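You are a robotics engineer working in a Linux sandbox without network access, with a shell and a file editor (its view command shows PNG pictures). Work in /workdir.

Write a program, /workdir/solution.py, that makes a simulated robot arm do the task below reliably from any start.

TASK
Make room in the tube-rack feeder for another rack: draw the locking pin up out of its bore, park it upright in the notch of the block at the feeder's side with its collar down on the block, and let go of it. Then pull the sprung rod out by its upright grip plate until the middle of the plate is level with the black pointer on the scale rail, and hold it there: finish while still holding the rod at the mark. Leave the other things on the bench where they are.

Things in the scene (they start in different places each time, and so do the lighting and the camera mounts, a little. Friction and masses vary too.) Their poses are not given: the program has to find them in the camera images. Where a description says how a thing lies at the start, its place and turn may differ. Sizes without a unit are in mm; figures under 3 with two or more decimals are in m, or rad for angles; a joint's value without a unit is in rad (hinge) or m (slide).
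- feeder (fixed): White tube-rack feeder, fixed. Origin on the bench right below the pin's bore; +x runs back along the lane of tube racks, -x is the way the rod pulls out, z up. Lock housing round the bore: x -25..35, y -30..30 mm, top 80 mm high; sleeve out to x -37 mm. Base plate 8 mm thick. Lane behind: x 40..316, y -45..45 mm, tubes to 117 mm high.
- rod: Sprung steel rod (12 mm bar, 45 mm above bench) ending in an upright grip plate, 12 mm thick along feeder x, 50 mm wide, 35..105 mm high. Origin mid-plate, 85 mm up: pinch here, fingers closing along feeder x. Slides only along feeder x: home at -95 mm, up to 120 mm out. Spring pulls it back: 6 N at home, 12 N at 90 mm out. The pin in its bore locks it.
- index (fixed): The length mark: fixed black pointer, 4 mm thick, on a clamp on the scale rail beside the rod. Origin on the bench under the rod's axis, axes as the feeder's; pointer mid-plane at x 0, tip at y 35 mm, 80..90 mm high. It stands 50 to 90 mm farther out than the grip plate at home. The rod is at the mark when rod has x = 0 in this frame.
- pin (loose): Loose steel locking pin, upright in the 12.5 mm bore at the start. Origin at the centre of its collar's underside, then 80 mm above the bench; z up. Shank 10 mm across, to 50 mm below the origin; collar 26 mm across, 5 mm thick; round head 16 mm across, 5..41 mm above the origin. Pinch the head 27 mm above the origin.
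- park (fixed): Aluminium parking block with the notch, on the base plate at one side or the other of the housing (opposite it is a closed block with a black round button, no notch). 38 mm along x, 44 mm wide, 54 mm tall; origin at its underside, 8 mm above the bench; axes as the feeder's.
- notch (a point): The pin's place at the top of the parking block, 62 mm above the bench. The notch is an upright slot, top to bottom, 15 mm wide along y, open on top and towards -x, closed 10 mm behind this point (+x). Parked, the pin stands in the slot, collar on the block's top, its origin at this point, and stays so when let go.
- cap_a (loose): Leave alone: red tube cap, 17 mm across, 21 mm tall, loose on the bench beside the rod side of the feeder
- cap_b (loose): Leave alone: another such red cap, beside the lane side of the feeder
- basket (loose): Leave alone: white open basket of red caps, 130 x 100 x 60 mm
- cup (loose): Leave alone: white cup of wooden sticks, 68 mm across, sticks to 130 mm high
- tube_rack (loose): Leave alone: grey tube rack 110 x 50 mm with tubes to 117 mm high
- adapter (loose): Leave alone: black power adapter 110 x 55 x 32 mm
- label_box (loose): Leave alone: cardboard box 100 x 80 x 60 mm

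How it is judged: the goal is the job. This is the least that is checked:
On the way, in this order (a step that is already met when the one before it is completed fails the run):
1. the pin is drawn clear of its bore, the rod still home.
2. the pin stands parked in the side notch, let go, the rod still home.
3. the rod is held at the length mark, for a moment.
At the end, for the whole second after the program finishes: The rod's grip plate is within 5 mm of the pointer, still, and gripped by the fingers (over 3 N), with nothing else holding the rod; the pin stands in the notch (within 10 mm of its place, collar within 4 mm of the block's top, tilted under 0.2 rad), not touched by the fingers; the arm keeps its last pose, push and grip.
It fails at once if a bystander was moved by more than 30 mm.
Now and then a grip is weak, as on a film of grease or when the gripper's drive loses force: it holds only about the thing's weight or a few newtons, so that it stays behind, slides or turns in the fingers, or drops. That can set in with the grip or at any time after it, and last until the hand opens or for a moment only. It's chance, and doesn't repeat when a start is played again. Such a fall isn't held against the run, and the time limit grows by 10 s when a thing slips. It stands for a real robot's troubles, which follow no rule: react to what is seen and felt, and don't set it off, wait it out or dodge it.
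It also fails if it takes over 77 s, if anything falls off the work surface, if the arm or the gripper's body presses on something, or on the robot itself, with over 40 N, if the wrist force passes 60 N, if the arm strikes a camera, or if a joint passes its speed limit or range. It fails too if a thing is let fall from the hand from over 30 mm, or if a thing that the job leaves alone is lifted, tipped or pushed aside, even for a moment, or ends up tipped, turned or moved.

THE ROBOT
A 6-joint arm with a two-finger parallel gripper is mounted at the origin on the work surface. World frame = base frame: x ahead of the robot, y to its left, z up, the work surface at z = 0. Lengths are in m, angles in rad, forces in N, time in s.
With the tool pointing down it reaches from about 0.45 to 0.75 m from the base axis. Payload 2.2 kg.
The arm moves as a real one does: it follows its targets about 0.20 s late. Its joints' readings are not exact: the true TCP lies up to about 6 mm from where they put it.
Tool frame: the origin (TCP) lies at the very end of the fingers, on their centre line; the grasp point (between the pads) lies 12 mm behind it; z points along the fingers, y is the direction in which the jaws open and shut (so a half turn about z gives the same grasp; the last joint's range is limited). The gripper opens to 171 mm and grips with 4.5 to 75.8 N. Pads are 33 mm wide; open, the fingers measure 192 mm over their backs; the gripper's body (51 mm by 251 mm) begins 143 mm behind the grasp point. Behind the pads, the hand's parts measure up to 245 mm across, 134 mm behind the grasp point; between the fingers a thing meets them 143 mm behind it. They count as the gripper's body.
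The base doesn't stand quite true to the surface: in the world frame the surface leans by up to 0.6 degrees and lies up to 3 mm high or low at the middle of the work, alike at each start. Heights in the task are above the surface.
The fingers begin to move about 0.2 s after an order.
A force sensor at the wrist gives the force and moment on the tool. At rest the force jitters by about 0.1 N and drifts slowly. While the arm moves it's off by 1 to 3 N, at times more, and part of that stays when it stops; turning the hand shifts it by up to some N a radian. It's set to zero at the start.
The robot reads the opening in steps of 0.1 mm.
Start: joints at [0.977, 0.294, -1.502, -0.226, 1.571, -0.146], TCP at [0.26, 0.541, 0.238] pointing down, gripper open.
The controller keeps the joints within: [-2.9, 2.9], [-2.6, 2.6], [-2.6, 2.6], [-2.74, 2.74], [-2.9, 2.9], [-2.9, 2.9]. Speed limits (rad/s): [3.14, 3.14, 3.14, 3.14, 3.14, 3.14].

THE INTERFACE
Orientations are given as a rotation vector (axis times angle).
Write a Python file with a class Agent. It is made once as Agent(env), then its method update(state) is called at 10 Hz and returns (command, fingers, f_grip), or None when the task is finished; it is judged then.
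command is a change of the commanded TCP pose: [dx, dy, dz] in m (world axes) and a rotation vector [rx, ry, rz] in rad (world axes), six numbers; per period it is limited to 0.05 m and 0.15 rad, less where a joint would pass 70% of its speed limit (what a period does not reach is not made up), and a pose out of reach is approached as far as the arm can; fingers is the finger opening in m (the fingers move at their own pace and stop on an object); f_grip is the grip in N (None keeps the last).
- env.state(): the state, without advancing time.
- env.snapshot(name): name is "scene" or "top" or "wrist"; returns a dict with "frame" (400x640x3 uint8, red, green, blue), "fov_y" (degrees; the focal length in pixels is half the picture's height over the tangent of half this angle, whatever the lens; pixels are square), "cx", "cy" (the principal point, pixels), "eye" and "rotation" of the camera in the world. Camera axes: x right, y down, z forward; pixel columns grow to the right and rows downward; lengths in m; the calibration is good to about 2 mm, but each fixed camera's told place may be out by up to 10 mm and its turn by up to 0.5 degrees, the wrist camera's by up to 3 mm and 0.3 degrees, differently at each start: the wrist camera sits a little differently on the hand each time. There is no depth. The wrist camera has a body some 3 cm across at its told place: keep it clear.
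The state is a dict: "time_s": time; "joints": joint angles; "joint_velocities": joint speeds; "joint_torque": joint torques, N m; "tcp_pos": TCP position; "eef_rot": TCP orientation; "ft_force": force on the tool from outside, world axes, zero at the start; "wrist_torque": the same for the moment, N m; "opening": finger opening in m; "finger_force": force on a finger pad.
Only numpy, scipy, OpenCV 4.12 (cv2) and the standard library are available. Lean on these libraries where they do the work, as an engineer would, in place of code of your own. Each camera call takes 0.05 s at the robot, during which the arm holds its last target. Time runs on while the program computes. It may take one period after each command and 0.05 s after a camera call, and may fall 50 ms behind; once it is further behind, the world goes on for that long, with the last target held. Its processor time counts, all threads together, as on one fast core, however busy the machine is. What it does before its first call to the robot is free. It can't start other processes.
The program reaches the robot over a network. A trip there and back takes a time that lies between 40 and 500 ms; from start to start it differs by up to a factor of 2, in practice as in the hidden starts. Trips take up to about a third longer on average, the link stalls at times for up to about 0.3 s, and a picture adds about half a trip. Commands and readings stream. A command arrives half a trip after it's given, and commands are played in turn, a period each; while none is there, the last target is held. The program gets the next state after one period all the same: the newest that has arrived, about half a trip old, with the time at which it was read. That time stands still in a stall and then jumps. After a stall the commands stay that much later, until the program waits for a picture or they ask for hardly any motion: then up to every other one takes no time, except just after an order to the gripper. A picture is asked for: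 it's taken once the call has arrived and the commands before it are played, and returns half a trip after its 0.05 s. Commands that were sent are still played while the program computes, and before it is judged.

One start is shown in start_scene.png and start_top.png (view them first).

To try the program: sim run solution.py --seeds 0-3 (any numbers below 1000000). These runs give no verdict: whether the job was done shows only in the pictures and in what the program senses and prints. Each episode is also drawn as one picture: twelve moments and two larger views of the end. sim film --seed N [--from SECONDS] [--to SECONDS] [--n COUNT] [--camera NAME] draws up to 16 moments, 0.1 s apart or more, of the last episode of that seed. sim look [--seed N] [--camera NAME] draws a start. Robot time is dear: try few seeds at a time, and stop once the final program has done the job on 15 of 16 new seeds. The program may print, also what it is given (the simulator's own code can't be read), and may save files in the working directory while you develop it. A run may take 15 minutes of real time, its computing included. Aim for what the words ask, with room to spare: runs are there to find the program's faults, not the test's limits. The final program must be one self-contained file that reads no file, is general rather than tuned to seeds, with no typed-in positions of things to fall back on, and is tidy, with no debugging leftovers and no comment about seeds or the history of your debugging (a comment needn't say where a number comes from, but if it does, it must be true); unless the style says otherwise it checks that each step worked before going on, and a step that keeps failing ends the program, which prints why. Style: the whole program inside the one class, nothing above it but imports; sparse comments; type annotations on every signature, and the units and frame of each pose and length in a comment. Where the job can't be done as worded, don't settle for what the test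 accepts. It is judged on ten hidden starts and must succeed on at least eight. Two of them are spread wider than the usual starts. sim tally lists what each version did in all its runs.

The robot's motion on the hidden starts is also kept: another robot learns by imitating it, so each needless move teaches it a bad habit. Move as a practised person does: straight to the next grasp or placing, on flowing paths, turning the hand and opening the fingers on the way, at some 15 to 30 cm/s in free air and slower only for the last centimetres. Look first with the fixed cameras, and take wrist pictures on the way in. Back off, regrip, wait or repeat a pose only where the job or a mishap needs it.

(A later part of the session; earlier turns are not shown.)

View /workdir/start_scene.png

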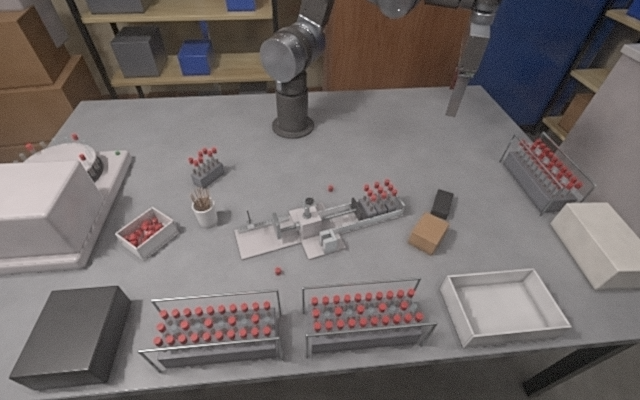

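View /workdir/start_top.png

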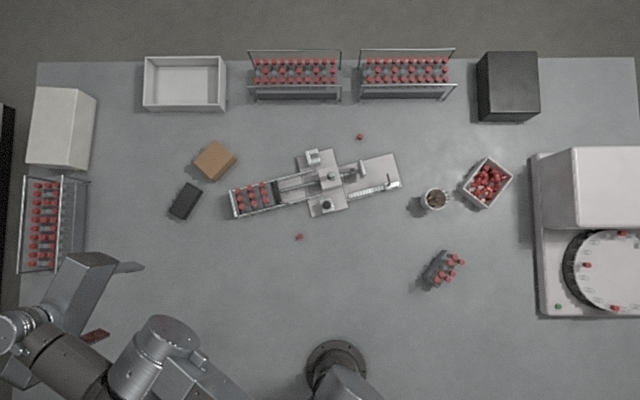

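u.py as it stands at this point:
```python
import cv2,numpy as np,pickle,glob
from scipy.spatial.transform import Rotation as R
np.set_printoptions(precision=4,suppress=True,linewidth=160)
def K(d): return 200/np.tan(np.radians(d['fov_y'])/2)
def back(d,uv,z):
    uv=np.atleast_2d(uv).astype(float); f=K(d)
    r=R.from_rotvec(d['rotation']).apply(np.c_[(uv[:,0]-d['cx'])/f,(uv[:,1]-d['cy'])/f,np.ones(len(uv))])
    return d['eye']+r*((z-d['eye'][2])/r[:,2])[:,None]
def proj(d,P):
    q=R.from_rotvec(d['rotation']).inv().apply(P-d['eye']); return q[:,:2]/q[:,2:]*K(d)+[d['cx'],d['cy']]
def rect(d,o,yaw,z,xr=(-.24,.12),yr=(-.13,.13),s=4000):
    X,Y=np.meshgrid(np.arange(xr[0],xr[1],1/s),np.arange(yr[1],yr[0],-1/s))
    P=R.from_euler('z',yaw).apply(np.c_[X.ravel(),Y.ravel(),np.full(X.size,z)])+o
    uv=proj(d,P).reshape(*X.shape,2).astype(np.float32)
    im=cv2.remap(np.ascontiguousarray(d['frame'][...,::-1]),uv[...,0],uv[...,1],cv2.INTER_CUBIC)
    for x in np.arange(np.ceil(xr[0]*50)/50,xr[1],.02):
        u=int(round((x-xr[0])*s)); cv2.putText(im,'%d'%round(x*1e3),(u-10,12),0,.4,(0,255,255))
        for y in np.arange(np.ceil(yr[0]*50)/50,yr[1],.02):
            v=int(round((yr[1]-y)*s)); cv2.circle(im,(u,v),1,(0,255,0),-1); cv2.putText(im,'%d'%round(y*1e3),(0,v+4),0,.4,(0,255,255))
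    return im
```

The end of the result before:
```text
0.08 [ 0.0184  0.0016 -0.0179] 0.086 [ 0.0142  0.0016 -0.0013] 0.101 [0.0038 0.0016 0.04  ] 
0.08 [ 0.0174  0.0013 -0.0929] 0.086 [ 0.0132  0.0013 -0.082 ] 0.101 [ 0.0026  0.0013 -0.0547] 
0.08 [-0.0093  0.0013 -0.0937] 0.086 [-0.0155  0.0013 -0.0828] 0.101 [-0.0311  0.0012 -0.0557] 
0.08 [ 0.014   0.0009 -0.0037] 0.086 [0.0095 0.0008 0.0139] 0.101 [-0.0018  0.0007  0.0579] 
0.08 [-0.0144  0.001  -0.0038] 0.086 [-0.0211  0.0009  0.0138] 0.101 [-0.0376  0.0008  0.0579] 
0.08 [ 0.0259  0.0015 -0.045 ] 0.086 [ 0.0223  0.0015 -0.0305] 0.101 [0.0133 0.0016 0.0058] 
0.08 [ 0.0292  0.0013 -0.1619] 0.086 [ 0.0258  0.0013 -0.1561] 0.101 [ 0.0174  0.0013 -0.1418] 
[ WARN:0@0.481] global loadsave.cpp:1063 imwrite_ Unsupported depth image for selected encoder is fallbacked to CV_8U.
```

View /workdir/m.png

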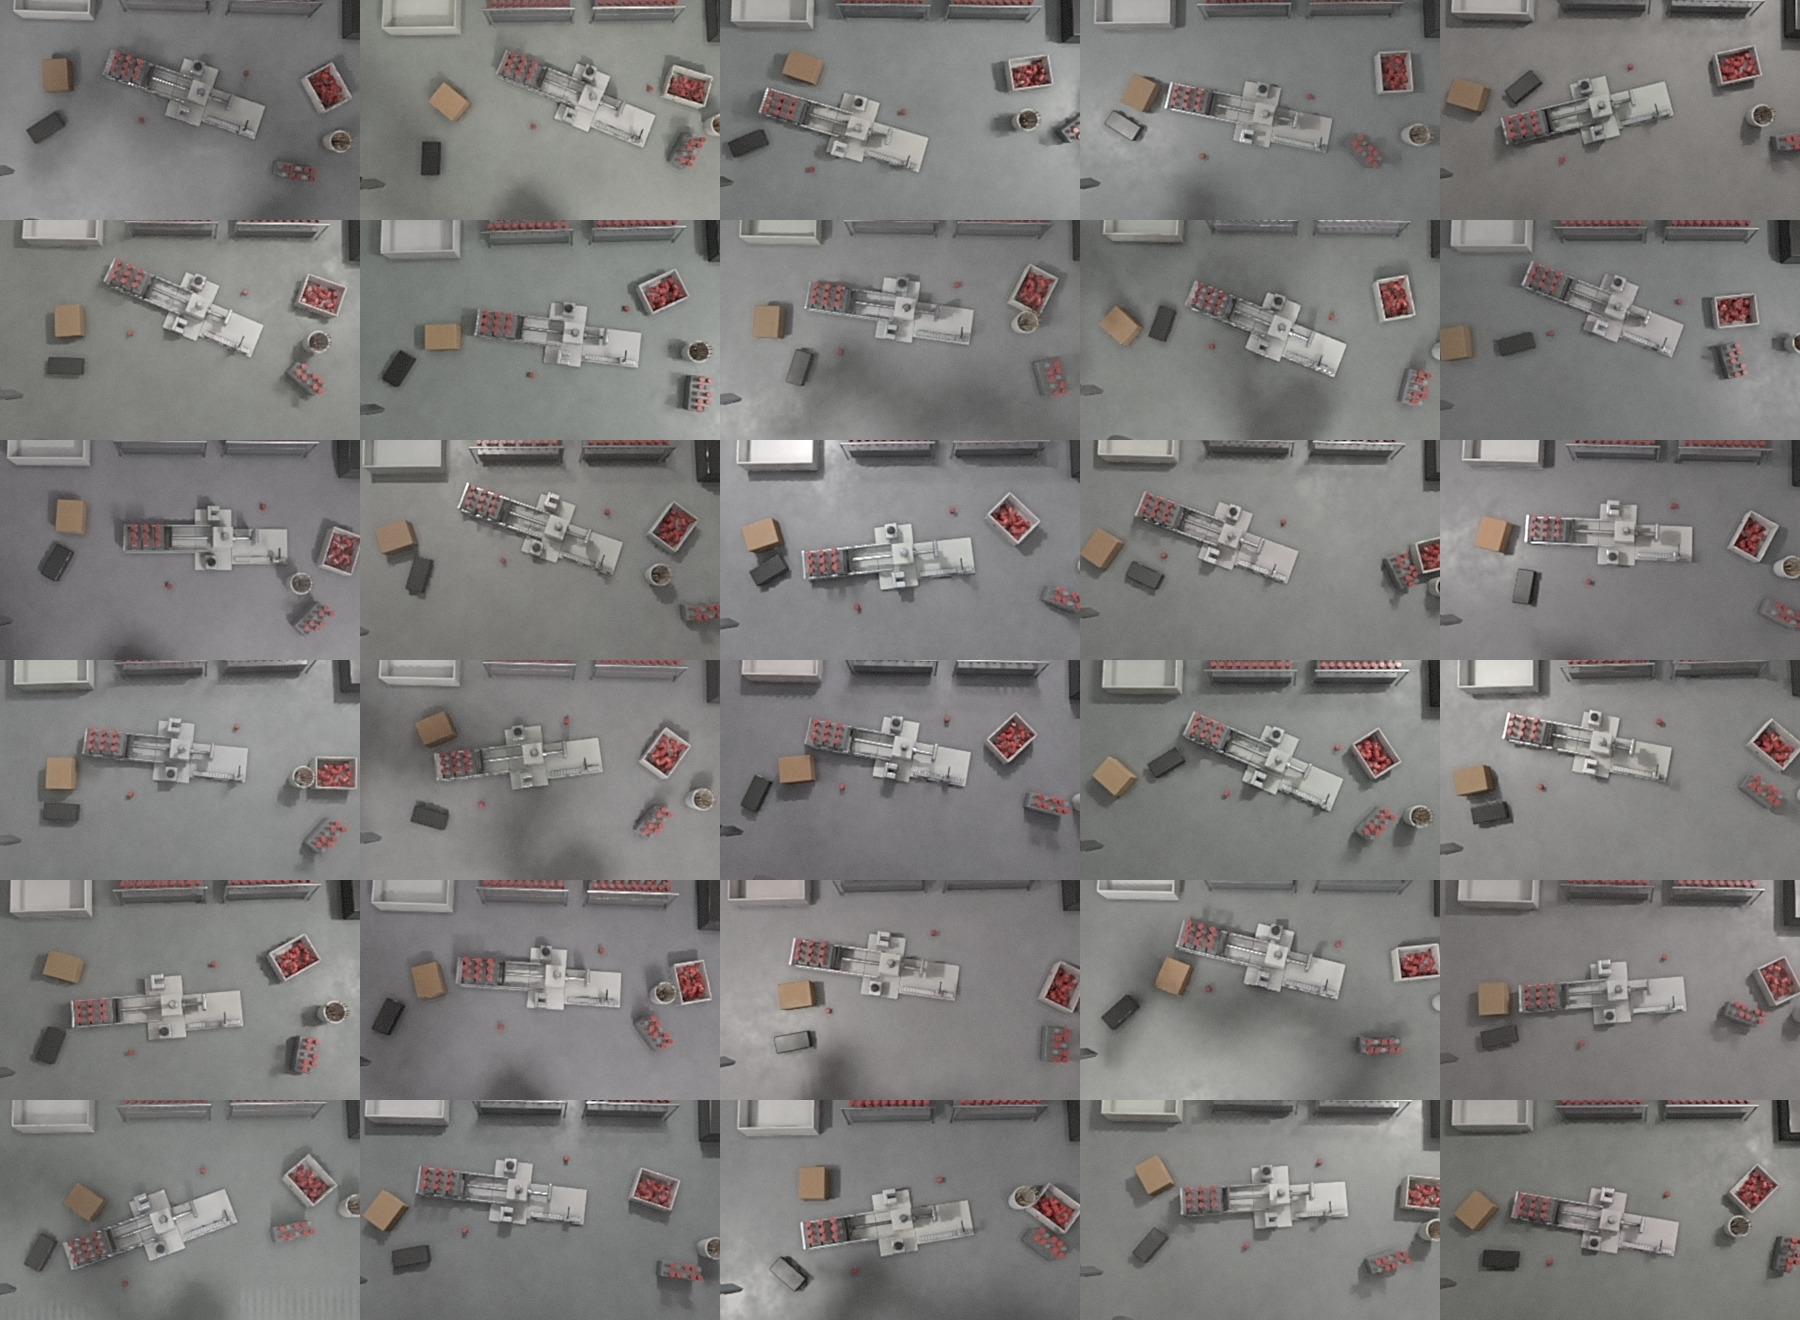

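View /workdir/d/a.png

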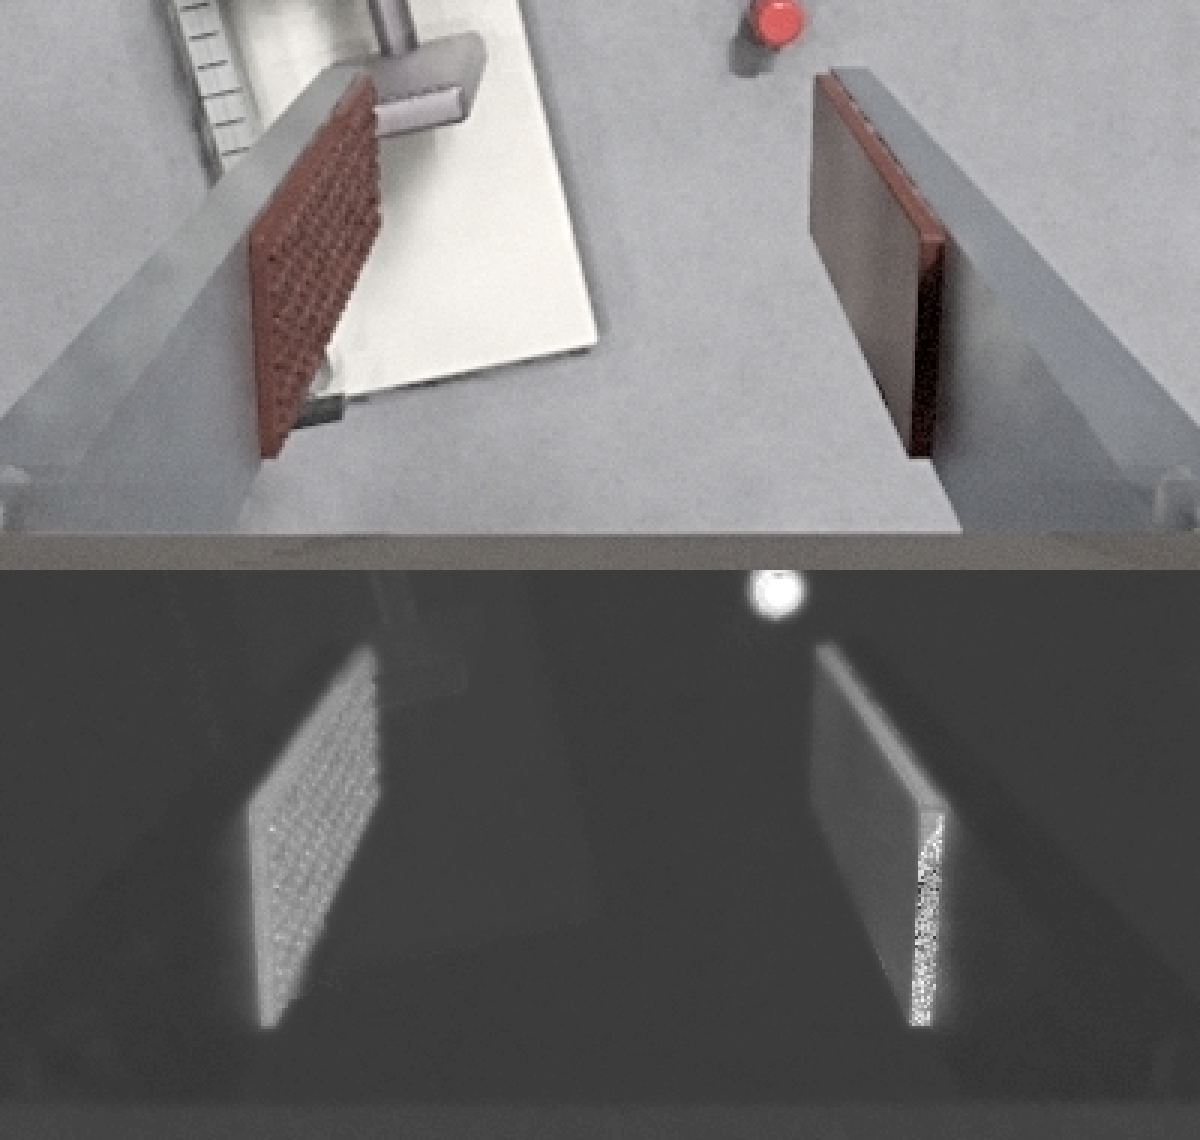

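```bash
cd /workdir; cat > solution.py <<'E'
from typing import Any, Callable, Generator, Optional, Sequence

import cv2
import numpy as np
from scipy.spatial.transform import Rotation


class Agent:
    """Parks the feeder's locking pin, then pulls the rod to the mark and holds it.

    Lengths are in m, angles in rad, forces in N. A pose is a 4x4 matrix. An edge model is
    an array of rows (point, tangent, sign); seen from above, sign +1 is brighter on the
    tangent's left, -1 darker, 0 either.
    """

    class Failure(Exception):
        pass

    Steps = Generator[tuple, None, Any]

    PERIOD = 0.1  # s
    START = np.array([0.26, 0.541, 0.238])  # m, world: the TCP's first target
    # m, feeder frame
    BORE = np.array([0.0, 0.0, 0.080])
    PLATE = np.array([-0.095, 0.0, 0.085])
    VIEW = np.array([0.02, 0.02, 0.175])
    NOTCH_Z = 0.062
    # m, along the pin from its origin
    PINCH, SHANK, HEAD = 0.027, 0.050, 0.041
    PAD = 0.012  # m, tool frame: grasp point behind the TCP
    WIDE, AJAR = 0.100, 0.040  # m, finger openings
    PIN_GRIP, ROD_GRIP = 15.0, 35.0  # N
    FAST, NEAR, CREEP = 0.28, 0.08, 0.012  # m/s
    ACCEL = 0.6  # m/s^2
    UP = np.array([0.0, 0.0, 1.0])

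    def __init__(self, env: Any) -> None:
        cv2.setNumThreads(1)
        self.env = env
        self.state: dict = {}
        self.target = self.START.copy()  # m, world: commanded TCP
        self.turn = Rotation.identity()  # world: commanded tool orientation
        self.fingers, self.grip = self.WIDE, self.PIN_GRIP
        self.feeder = np.eye(4)  # feeder frame in the world
        self.mount = np.zeros(3)  # m, tool frame: correction of the wrist camera's place
        self.notch = np.zeros(3)  # m, feeder frame
        self.mark = 0.0  # m, feeder x of the pointer

        # Edge models in m: feeder frame; the pin about its origin; the block about the notch.
        self.cross = np.vstack([
            self.line([(-.03, -.04), (-.03, -.1), (.09, -.1), (.09, -.05)], .008, 1),
            self.line([(.09, .055), (.09, .1), (-.03, .1), (-.03, .082)], .008, 1)])
        self.front = self.line([(-.215, .055), (-.215, -.035), (-.035, -.035)], .008, 1, .008)
        self.housing = self.line(
            [(-.025, -.03), (.035, -.03), (.035, .03), (-.025, .03), (-.025, -.03)], .08, 0)
        self.pin = np.vstack([self.arc(.013, .005, 0, -4.0, .85), self.arc(.008, self.HEAD, 0)])
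        self.block = np.vstack([
            self.line([(-.018, -.0075), (-.018, -.022), (.02, -.022), (.02, .022),
                       (-.018, .022), (-.018, .0075)], 0, 0, .003),
            self.line([(-.018, .0075), (.01, .0075), (.01, -.0075), (-.018, -.0075)], 0, 0, .0015)])
        self.button = self.arc(.013, .068, -1)
        self.steps = self.job()

    def update(self, state: dict) -> Optional[tuple]:
        self.state = state
        try:
            return next(self.steps, None)
        except self.Failure as why:
            print(f"Stopped at {state['time_s']:.1f} s: {why}")
            return None

    # ---- the job

    def job(self) -> Steps:
        self.turn = self.downward(Rotation.from_rotvec(self.state["eef_rot"]).as_matrix()[:, 0])
        self.find_feeder()
        yield from self.travel([(self.VIEW, self.FAST)])
        self.survey()
        self.fingers = self.AJAR
        hold = (self.PINCH - self.PAD) * self.UP
        pin = self.seen_pin
        yield from self.travel([(pin + .055 * self.UP, self.FAST), (pin + hold, self.NEAR)], .02)
        yield from self.pinch(self.PIN_GRIP)
        self.picture()
        lift = self.BORE[2] + self.SHANK + .022 + hold[2]
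        yield from self.travel([([*pin[:2], lift], .12), ([*self.notch[:2], lift], self.FAST),
                                (self.notch + hold + (self.SHANK + .005) * self.UP, .12)], .015)
        self.picture()
        yield from self.travel([(self.notch + hold + .004 * self.UP, self.NEAR)])
        yield from self.wait(3)
        rest = self.state["ft_force"][2]
        yield from self.travel([(self.notch + hold - .004 * self.UP, self.CREEP)],
                               stop=lambda: self.state["ft_force"][2] - rest > 2)
        yield from self.wait(6)
        self.fingers = self.AJAR
        yield from self.wait(4)
        self.picture()
        grasp = self.PLATE - self.PAD * self.UP
        yield from self.travel([([*self.notch[:2], .135], .15), ([*grasp[:2], .135], self.FAST),
                                (grasp, .1)], .025)
        yield from self.pinch(self.ROD_GRIP)
        yield from self.travel([([self.mark, *grasp[1:]], .1)])
        yield from self.wait(4)
        self.picture()
        yield from self.wait(4)

    def pinch(self, force: float) -> Steps:
        self.fingers, self.grip = 0.0, force
        yield from self.wait(12)

    # ---- motion

    def send(self, target: np.ndarray, turn: Rotation) -> tuple:
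        """One period's command towards a TCP target (m) and orientation, both in the world."""
        change = np.r_[target - self.target, (turn * self.turn.inv()).as_rotvec()]
        self.target, self.turn = target, turn
        return change, self.fingers, self.grip

    def wait(self, periods: int) -> Steps:
        for _ in range(periods):
            yield self.send(self.target, self.turn)

    def travel(self, legs: Sequence[tuple], blend: float = 0.0,
               stop: Optional[Callable[[], bool]] = None) -> Steps:
        """Runs the TCP through legs of (point in m in the feeder frame, speed in m/s).

        Corners are rounded over `blend` m. Returns False if `stop` cut the move short.
        """
        corners = [self.target] + [self.to_world(point) for point, _ in legs]
        path, limit = [self.target], [0.0]
        for i, (_, speed) in enumerate(legs, 1):
            entry = leave = corner = corners[i]
            if i < len(legs):
                back, on = corners[i - 1] - corner, corners[i + 1] - corner
                entry = corner + back * min(.5, blend / max(np.linalg.norm(back), 1e-6))
                leave = corner + on * min(.5, blend / max(np.linalg.norm(on), 1e-6))
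            path += list(np.linspace(path[-1], entry, 41)[1:])
            limit += [speed] * 40
            if i < len(legs):
                u = np.linspace(0, 1, 13)[1:, None]
                path += list((1 - u) ** 2 * entry + 2 * u * (1 - u) * corner + u ** 2 * leave)
                limit += [max(speed, legs[i][1])] * 12
        path, limit = np.array(path), np.array(limit)
        chords = np.diff(path, axis=0)
        step = np.linalg.norm(chords, axis=1) + 1e-9
        bend = np.linalg.norm(np.diff(chords / step[:, None], axis=0), axis=1) / step[1:]
        limit[1:-1] = np.minimum(limit[1:-1], np.sqrt(1.5 * self.ACCEL / (bend + 1e-9)))
        limit[-1] = 0.0
        along = np.r_[0, np.cumsum(step)]
        speed = np.sqrt((limit ** 2 + 2 * self.ACCEL * abs(along - along[:, None])).min(axis=1))
        times = np.r_[0, np.cumsum(2 * step / (speed[1:] + speed[:-1]))]

        start = self.turn
        swing = (self.downward(-self.feeder[:3, 1]) * start.inv()).as_rotvec()
        periods = int(np.ceil(max(times[-1], 1.5 * np.linalg.norm(swing)) / self.PERIOD))
        for u in np.arange(1, periods + 1) / periods:
            if stop and stop():
                return False
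            point = np.array([np.interp(u * times[-1], times, axis) for axis in path.T])
            yield self.send(point, Rotation.from_rotvec(swing * u * u * (3 - 2 * u)) * start)
        return True

    @staticmethod
    def downward(heading: np.ndarray) -> Rotation:
        """The tool pointing down, its x axis along `heading`; both in the world."""
        return Rotation.from_euler("xz", [np.pi, np.arctan2(heading[1], heading[0])])

    def to_world(self, point: Sequence[float]) -> np.ndarray:
        """Feeder frame to world, in m."""
        return self.feeder[:3, :3] @ point + self.feeder[:3, 3]

    def to_feeder(self, point: np.ndarray) -> np.ndarray:
        """World to feeder frame, in m."""
        return (point - self.feeder[:3, 3]) @ self.feeder[:3, :3]

    # ---- finding things

    def find_feeder(self) -> None:
        """Finds the base plate's outline anywhere within reach in the top picture."""
        shot = self.picture("top")
        cell, half = .004, 58  # m; cells from a template's middle to its border
        grid = np.mgrid[.1:1.0:cell, -.6:.6:cell].transpose(1, 2, 0)  # m, world x and y
        pixels = self.project(shot, np.eye(4), np.dstack([grid, np.full(grid.shape[:2], .008)]))
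        plan = cv2.GaussianBlur(self.sample(shot["grey"], pixels), (0, 0), 1.0)
        slope = np.dstack(np.gradient(plan))
        slope /= np.sqrt((slope ** 2).sum(axis=2, keepdims=True) + .02 ** 2)
        outline = np.vstack([self.cross, self.front])
        best = (-np.inf, 0.0, (0, 0))
        for yaw in np.radians(np.arange(15, 166, 3)):
            spin = Rotation.from_euler("z", yaw)
            cells = np.rint(spin.apply(outline[:, :3])[:, :2] / cell).astype(int) + half
            template = np.zeros((2 * half + 1, 2 * half + 1, 2), np.float32)
            inward = spin.apply(np.cross(self.UP, outline[:, 3:6]))[:, :2]
            np.add.at(template, tuple(cells.T), inward / len(outline))
            _, score, _, where = cv2.minMaxLoc(cv2.matchTemplate(slope, template, cv2.TM_CCORR))
            best = max(best, (score, yaw, where))
        score, yaw, (column, row) = best
        print("top", score, np.degrees(yaw))
        if score < .3:
            raise self.Failure("the feeder is not in the top picture")
        pose = self.pose(np.r_[grid[row + half, column + half], 0, 0, 0, yaw])
        self.feeder, _ = self.fit(shot, pose, outline, [.01, .01, 0, 0, 0, .05], (3, 2, 2))

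    def survey(self) -> None:
        """Measures the feeder, the pin, the notch and the pointer in one wrist picture."""
        shot = self.picture()
        self.check_mount(shot)
        near = np.vstack([self.cross, self.housing])
        shift, score = self.search(shot, self.feeder, near, (-.03, .03), (-.03, .03), .002)
        body = np.vstack([near, self.front, self.moved(self.pin, self.BORE)])
        self.feeder, share = self.fit(shot, self.feeder @ self.pose(shift), body,
                                      [.01, .01, .01, .005, .005, .03], (7, 4, 3, 2, 2))
        print("feeder", shift, score, share, self.feeder[:3, 3], Rotation.from_matrix(self.feeder[:3, :3]).as_euler("xyz", degrees=True))
        self.seen_pin, score = self.locate(shot, self.pin, self.BORE, (.002, .002))
        print("pin", self.seen_pin, score)
        button, score = self.search(shot, self.feeder, self.button, (-.01, .08), (-.1, .1), .002)
        print("button", self.locate(shot, self.button, button, (.002, .002)), score)
        middle = np.array([.03, -np.sign(button[1]) * .075, self.NOTCH_Z])
        self.notch, score = self.locate(shot, self.block, middle, (.04, .025))
        print("notch", self.notch, score)
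        self.mark, score = self.find_pointer(shot, self.PLATE[0] - .07, .04)
        print("mark", self.mark, score, self.mount)

    def find_pointer(self, shot: dict, guess: float, reach: float) -> tuple:
        """The pointer's feeder x (m) within `reach` m of `guess`, and how well it matches."""
        ahead = self.to_feeder(shot["eye"])[0] - guess
        left, right = (.08 if side * ahead > .005 else .09 for side in (-1, 1))
        edges = np.vstack([self.line([(-.002, .06), (-.002, .037)], left, -1, .001),
                           self.line([(.002, .037), (.002, .06)], right, -1, .001)])
        place, score = self.locate(shot, edges, np.array([guess, 0, 0]), (reach, 0))
        return place[0], score

    def check_mount(self, shot: dict) -> None:
        """Corrects the wrist camera's told place by where it sees the finger pads."""
        inner = shot["opening"] / 2
        outer = inner + .003
        # m, tool frame; tool z points down, so sign +1 is darker on the tangent's left here
        pad = [(.0143, inner, -.003), (-.0143, inner, -.003), (-.0143, inner, -.082)]
        back = [(-.0143, outer, -.082), (.0143, outer, -.082), (.0143, outer, -.01)]
        one = np.vstack([self.line(pad, 0, 1, .002), self.line(back, 0, 1, .002)])
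        pads = np.vstack([one, one * [1, -1, 1, 1, -1, 1, -1]])
        bare = dict(shot, seen=np.ones_like(shot["seen"]), slope=shot["all_slope"])
        shift, score = self.search(bare, shot["tool"], pads, (-.005, .005), (-.005, .005), .0005)
        pose, share = self.fit(bare, shot["tool"] @ self.pose(shift), pads,
                               [.003, .003, .003, 0, 0, 0], (4, 3, 2))
        print("mount", shift, score, share)
        if share > .5:
            error = pose[:3, 3] - shot["tool"][:3, 3]
            self.mount -= error @ shot["tool"][:3, :3]
            shot["eye"] = shot["eye"] - error

    # ---- pictures and edge models

    def picture(self, camera: str = "wrist") -> dict:
        """Takes a picture; "eye" (m), "axes" and the pose "tool" are in the world."""
        shot = self.env.snapshot(camera)
        self.state = self.env.state()
        grey = np.log(shot["frame"][..., 1].astype(np.float32) + 20)
        smooth = cv2.GaussianBlur(grey, (0, 0), 1.0)
        slope = cv2.merge([cv2.Sobel(smooth, cv2.CV_32F, *d, scale=1 / 8) for d in ((1, 0), (0, 1))])
        shot = dict(shot, grey=grey, slope=slope, all_slope=slope, seen=np.ones_like(grey),
                    eye=np.array(shot["eye"]), opening=self.state["opening"],
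                    axes=Rotation.from_rotvec(shot["rotation"]).as_matrix(),
                    focal=len(grey) / 2 / np.tan(np.radians(shot["fov_y"]) / 2))
        if camera == "wrist":
            self.mask_hand(shot)
        return shot

    def mask_hand(self, shot: dict) -> None:
        tool = shot["tool"] = self.pose(np.r_[self.state["tcp_pos"], self.state["eef_rot"]])
        shot["eye"] += tool[:3, :3] @ self.mount
        inner = shot["opening"] / 2 - .001
        # m, tool frame
        finger = np.array([(x, y, z) for x in (-.018, .019) for y in (inner, inner + .015)
                           for z in (.002, -.15)])
        for side in (1, -1):
            corners = self.project(shot, tool, finger * [1, side, 1]).astype(np.int32)
            cv2.fillConvexPoly(shot["seen"], cv2.convexHull(corners), 0)
        shot["seen"][340:] = 0
        shot["slope"] = shot["slope"] * shot["seen"][..., None]

    def locate(self, shot: dict, edges: np.ndarray, guess: np.ndarray, reach: tuple) -> tuple:
        """A model's place within `reach` (x, y) of `guess`, in m in the feeder frame, and its match."""
        start = self.feeder @ self.pose(guess)
        shift, score = self.search(shot, start, edges, (-reach[0], reach[0]), (-reach[1], reach[1]), .001)
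        freedom = [.003, .003 * (reach[1] > 0), 0, 0, 0, 0]
        pose, _ = self.fit(shot, start @ self.pose(shift), edges, freedom, (2, 1.5, 1.5))
        return self.to_feeder(pose[:3, 3]), score

    def search(self, shot: dict, pose: np.ndarray, edges: np.ndarray, xs: tuple, ys: tuple,
               step: float) -> tuple:
        """The best-matching shift of a model (m, along its own x and y), and the match, up to 1."""
        shifts = np.mgrid[xs[0]:xs[1] + 1e-6:step, ys[0]:ys[1] + 1e-6:step, 0:1].reshape(3, -1).T
        scores = self.match(shot, pose, edges, shifts)
        return shifts[scores.argmax()], scores.max()

    def match(self, shot: dict, pose: np.ndarray, edges: np.ndarray, shifts: np.ndarray) -> np.ndarray:
        """How well the model lies on the picture's edges at each shift (m, model frame)."""
        _, normal = self.trace(shot, pose, edges)
        points = edges[:, :3].astype(np.float32) + shifts[:, None].astype(np.float32)
        slope = self.sample(shot["slope"], self.project(shot, pose, points))
        normal = normal.astype(np.float32)
        across = slope[..., 0] * normal[:, 0] + slope[..., 1] * normal[:, 1]
        power = slope[..., 0] ** 2 + slope[..., 1] ** 2
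        sign = edges[:, 6].astype(np.float32)
        agree = np.where(sign == 0, 2 * across ** 2 - power, sign * across * abs(across))
        return (agree / (power + .03 ** 2)).mean(axis=1)

    def fit(self, shot: dict, pose: np.ndarray, edges: np.ndarray, freedom: Sequence[float],
            reaches: Sequence[float]) -> tuple:
        """Draws a model's pose (world) onto the edges within each reach (pixels) in turn.

        `freedom` is the prior spread of the shift (m) and turn (rad) along the model's axes.
        Also returns the share of the visible model points that found an edge.
        """
        spread, move, share = np.array(freedom), np.zeros(6), 0.0
        for reach in reaches:
            now = pose @ self.pose(move * spread)
            pixels, normal = self.trace(shot, now, edges)
            offsets = np.arange(-reach - .5, reach + .51, .25)
            probes = pixels[:, None] + offsets[:, None] * normal[:, None]
            rise = (self.sample(shot["grey"], probes + .6 * normal[:, None], cv2.INTER_CUBIC)
                    - self.sample(shot["grey"], probes - .6 * normal[:, None], cv2.INTER_CUBIC))
            rise = np.where(edges[:, 6:] == 0, abs(rise), rise * edges[:, 6:])
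            peak = np.zeros(rise.shape, bool)
            peak[:, 1:-1] = (rise[:, 1:-1] >= rise[:, :-2]) & (rise[:, 1:-1] > rise[:, 2:])
            rise = rise * peak * np.exp(-.5 * (offsets / reach) ** 2)
            gap, strength = offsets[rise.argmax(axis=1)], rise.max(axis=1)
            seen = self.sample(shot["seen"], probes).min(axis=1) > .5
            trust = seen * np.clip((strength - .02) / .08, 0, 1)
            jacobian = np.stack([
                ((self.project(shot, now @ self.pose(nudge * .01), edges[:, :3]) - pixels)
                 * normal).sum(axis=1) * 100 for nudge in np.diag(spread)], axis=1)
            left = gap
            for scale in (reach, reach / 2, reach / 3):
                weighted = jacobian.T * trust / (1 + (left / scale) ** 2) ** 2
                change = np.linalg.solve(weighted @ jacobian + np.eye(6), weighted @ gap - move)
                left = gap - jacobian @ change
            move += change
            share = ((trust > .2) & (abs(left) < 1)).sum() / max(seen.sum(), len(edges) / 3)
        return pose @ self.pose(move * spread), share

    def trace(self, shot: dict, pose: np.ndarray, edges: np.ndarray) -> tuple:
        """The model's pixels and the unit normals to the left of its edges."""
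        pixels = self.project(shot, pose, edges[:, :3])
        along = self.project(shot, pose, edges[:, :3] + .001 * edges[:, 3:6]) - pixels
        return pixels, along[:, ::-1] * [1, -1] / np.linalg.norm(along, axis=1, keepdims=True)

    @staticmethod
    def project(shot: dict, pose: np.ndarray, points: np.ndarray) -> np.ndarray:
        """Pixels of points (m) given in the frame whose world pose is `pose`."""
        lens = np.array([[shot["focal"], 0, 0], [0, shot["focal"], 0], [shot["cx"], shot["cy"], 1]])
        camera = shot["axes"] @ lens
        rays = points.reshape(-1, 3) @ (pose[:3, :3].T @ camera).astype(points.dtype)
        rays += (pose[:3, 3] - shot["eye"]) @ camera
        return (rays[:, :2] / rays[:, 2:]).reshape(*points.shape[:-1], 2)

    @staticmethod
    def sample(image: np.ndarray, pixels: np.ndarray, method: int = cv2.INTER_LINEAR) -> np.ndarray:
        return cv2.remap(image, pixels.astype(np.float32), None, method)

    @staticmethod
    def pose(move: np.ndarray) -> np.ndarray:
        """The pose of a shift (m), optionally followed by a rotation vector (rad)."""
        pose = np.eye(4)
        pose[:3, 3] = move[:3]
        if len(move) > 3:
            pose[:3, :3] = cv2.Rodrigues(move[3:])[0]
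        return pose

    @staticmethod
    def moved(edges: np.ndarray, shift: np.ndarray) -> np.ndarray:
        return edges + np.r_[shift, 0, 0, 0, 0]

    @staticmethod
    def line(corners: Sequence[tuple], z: float, sign: int, step: float = .004) -> np.ndarray:
        """Edges through corners (m, model frame); those given as (x, y) lie at height z."""
        points = np.array([(*corner, z)[:3] for corner in corners], float)
        rows = []
        for a, b in zip(points, points[1:]):
            length = np.linalg.norm(b - a)
            count = max(2, round(length / step))
            rows += [np.r_[a + (b - a) * (i + .5) / count, (b - a) / length, sign] for i in range(count)]
        return np.array(rows)

    @staticmethod
    def arc(radius: float, z: float, sign: int, start: float = 0, end: float = 2 * np.pi) -> np.ndarray:
        """Edges round the model's z axis; radius and height in m, angles in rad."""
        angle = np.linspace(start, end, 32, endpoint=False)
        cos, sin, one = np.cos(angle), np.sin(angle), np.ones_like(angle)
        return np.stack([radius * cos, radius * sin, z * one, -sin, cos, 0 * one, sign * one], axis=1)
E
cat > off.py <<'E'
from u import *
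import solution,time
class Env:
    def __init__(s,shots): s.shots=list(shots)
    def snapshot(s,n): s.cur=s.shots.pop(0); return s.cur[1]
    def state(s): return s.cur[2]
def draw(a,shot,items,k=3):
    im=cv2.resize(shot['frame'][...,::-1],None,fx=k,fy=k,interpolation=cv2.INTER_CUBIC)
    for pose,e,c in items:
        for p in a.project(shot,pose,e[:,:3]): cv2.circle(im,tuple(np.rint((p+.5)*k-.5).astype(int).tolist()),1,c,-1)
    return im
def mk(shots):
    a=solution.Agent(Env(shots)); a.calls=[]; f=a.fit
    def fit(shot,pose,edges,*r):
        o=f(shot,pose,edges,*r); a.calls.append((shot,o[0],edges)); return o
    a.fit=fit; return a
def last(a,k=3):
    sh=a.calls[-1][0]
    return draw(a,sh,[(p,e,(0,255,0)) for s,p,e in a.calls if s['frame'] is sh['frame']],k)
E
python3 -c "
from off import *
S,L,C=pickle.load(open(sorted(glob.glob('d/ex_*'))[0],'rb'))
Z=[]
for f in sorted(glob.glob('tops/*')):
    d=dict(S[0][1],frame=cv2.imread(f)[...,::-1].copy()); a=mk([('top',d,S[0][2])]); t=time.time(); a.find_feeder(); Z.append(last(a,1)[80:300,130:490])
print(time.time()-t)
cv2.imwrite('m.png',np.vstack([np.hstack(Z[i:i+5]) for i in range(0,30,5)]))
for i in (3,4,7):
    a=mk([S[0],S[i]]); a.find_feeder(); t=time.time(); a.survey(); print(time.time()-t); cv2.imwrite(f'd/o{i}.png',last(a))
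"
```

View /workdir/m.png

View /workdir/d/o3.png

```text
top 0.8580640554428101 72.0
top 0.7617250084877014 69.0
top 0.8607639670372009 75.0
top 0.7091590166091919 78.0
top 0.8340892195701599 105.00000000000001
top 0.811488151550293 69.0
top 0.6813836693763733 84.0
top 0.7878646850585938 81.0
top 0.9167922735214233 69.0
top 0.7802423238754272 69.0
top 0.8079204559326172 90.0
top 0.7734650373458862 72.0
top 0.8408064842224121 96.00000000000001
top 0.8373374938964844 72.0
top 0.7996557950973511 90.0
top 0.7774836421012878 84.0
top 0.8318556547164917 99.0
top 0.8282306790351868 81.0
top 0.8533464074134827 66.0
top 0.7630364894866943 81.0
top 0.8021891117095947 96.00000000000001
top 0.8313449025154114 87.0
top 0.7558491826057434 84.0
top 0.8374087810516357 78.0
top 0.8873631954193115 96.00000000000001
top 0.8183789849281311 111.0
top 0.8222547769546509 84.0
top 0.7634707689285278 99.0
top 0.8187926411628723 96.00000000000001
top 0.8927366733551025 81.0
0.18471908569335938
top 0.8422280550003052 93.0
mount [ 0.004 -0.005  0.   ] 0.23461694 0.42788461538461536
feeder [0.002 0.002 0.   ] 0.63044596 0.8521739130434782 [ 0.4853  0.0826 -0.0045] [ 0.001  -0.2152 92.7406]
pin [ 0.0001 -0.0006  0.08  ] 0.4930447
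button (array([ 0.0397,  0.0727, -0.    ]), np.float32(0.9174792)) 0.9181925
notch [ 0.0338 -0.0782  0.062 ] 0.803401
mark -0.20499999999999996 0.0 [0. 0. 0.]
0.05389595031738281
top 0.8422280550003052 93.0
mount [ 0.002 -0.003  0.   ] 0.29182142 0.5
feeder [0.002 0.004 0.   ] 0.41364393 0.912 [ 0.4842  0.0832 -0.0048] [ 0.099  -0.0288 92.8162]
pin [-0.002 -0.002  0.08 ] 0.0
button (array([ 0.0302, -0.0845, -0.    ]), np.float32(0.4026363)) 0.37254614
notch [-0.0014  0.065   0.062 ] 0.20372093
mark -0.13896326377467527 0.15666956 [0. 0. 0.]
0.1651766300201416
top 0.8422280550003052 93.0
mount [-0.0005 -0.002   0.    ] 0.20185801 0.4326923076923077
feeder [0.002 0.002 0.   ] 0.5745772 0.8237704918032787 [ 0.4852  0.0833 -0.0049] [ 0.0633 -0.1537 92.7383]
pin [0.0002 0.0002 0.08  ] 0.54069144
button (array([0.0383, 0.074 , 0.    ]), np.float32(0.9167413)) 0.85793924
notch [ 0.0339 -0.0783  0.062 ] 0.8024239
mark -0.18181221830563965 0.40067738 [0. 0. 0.]
0.05873990058898926
```

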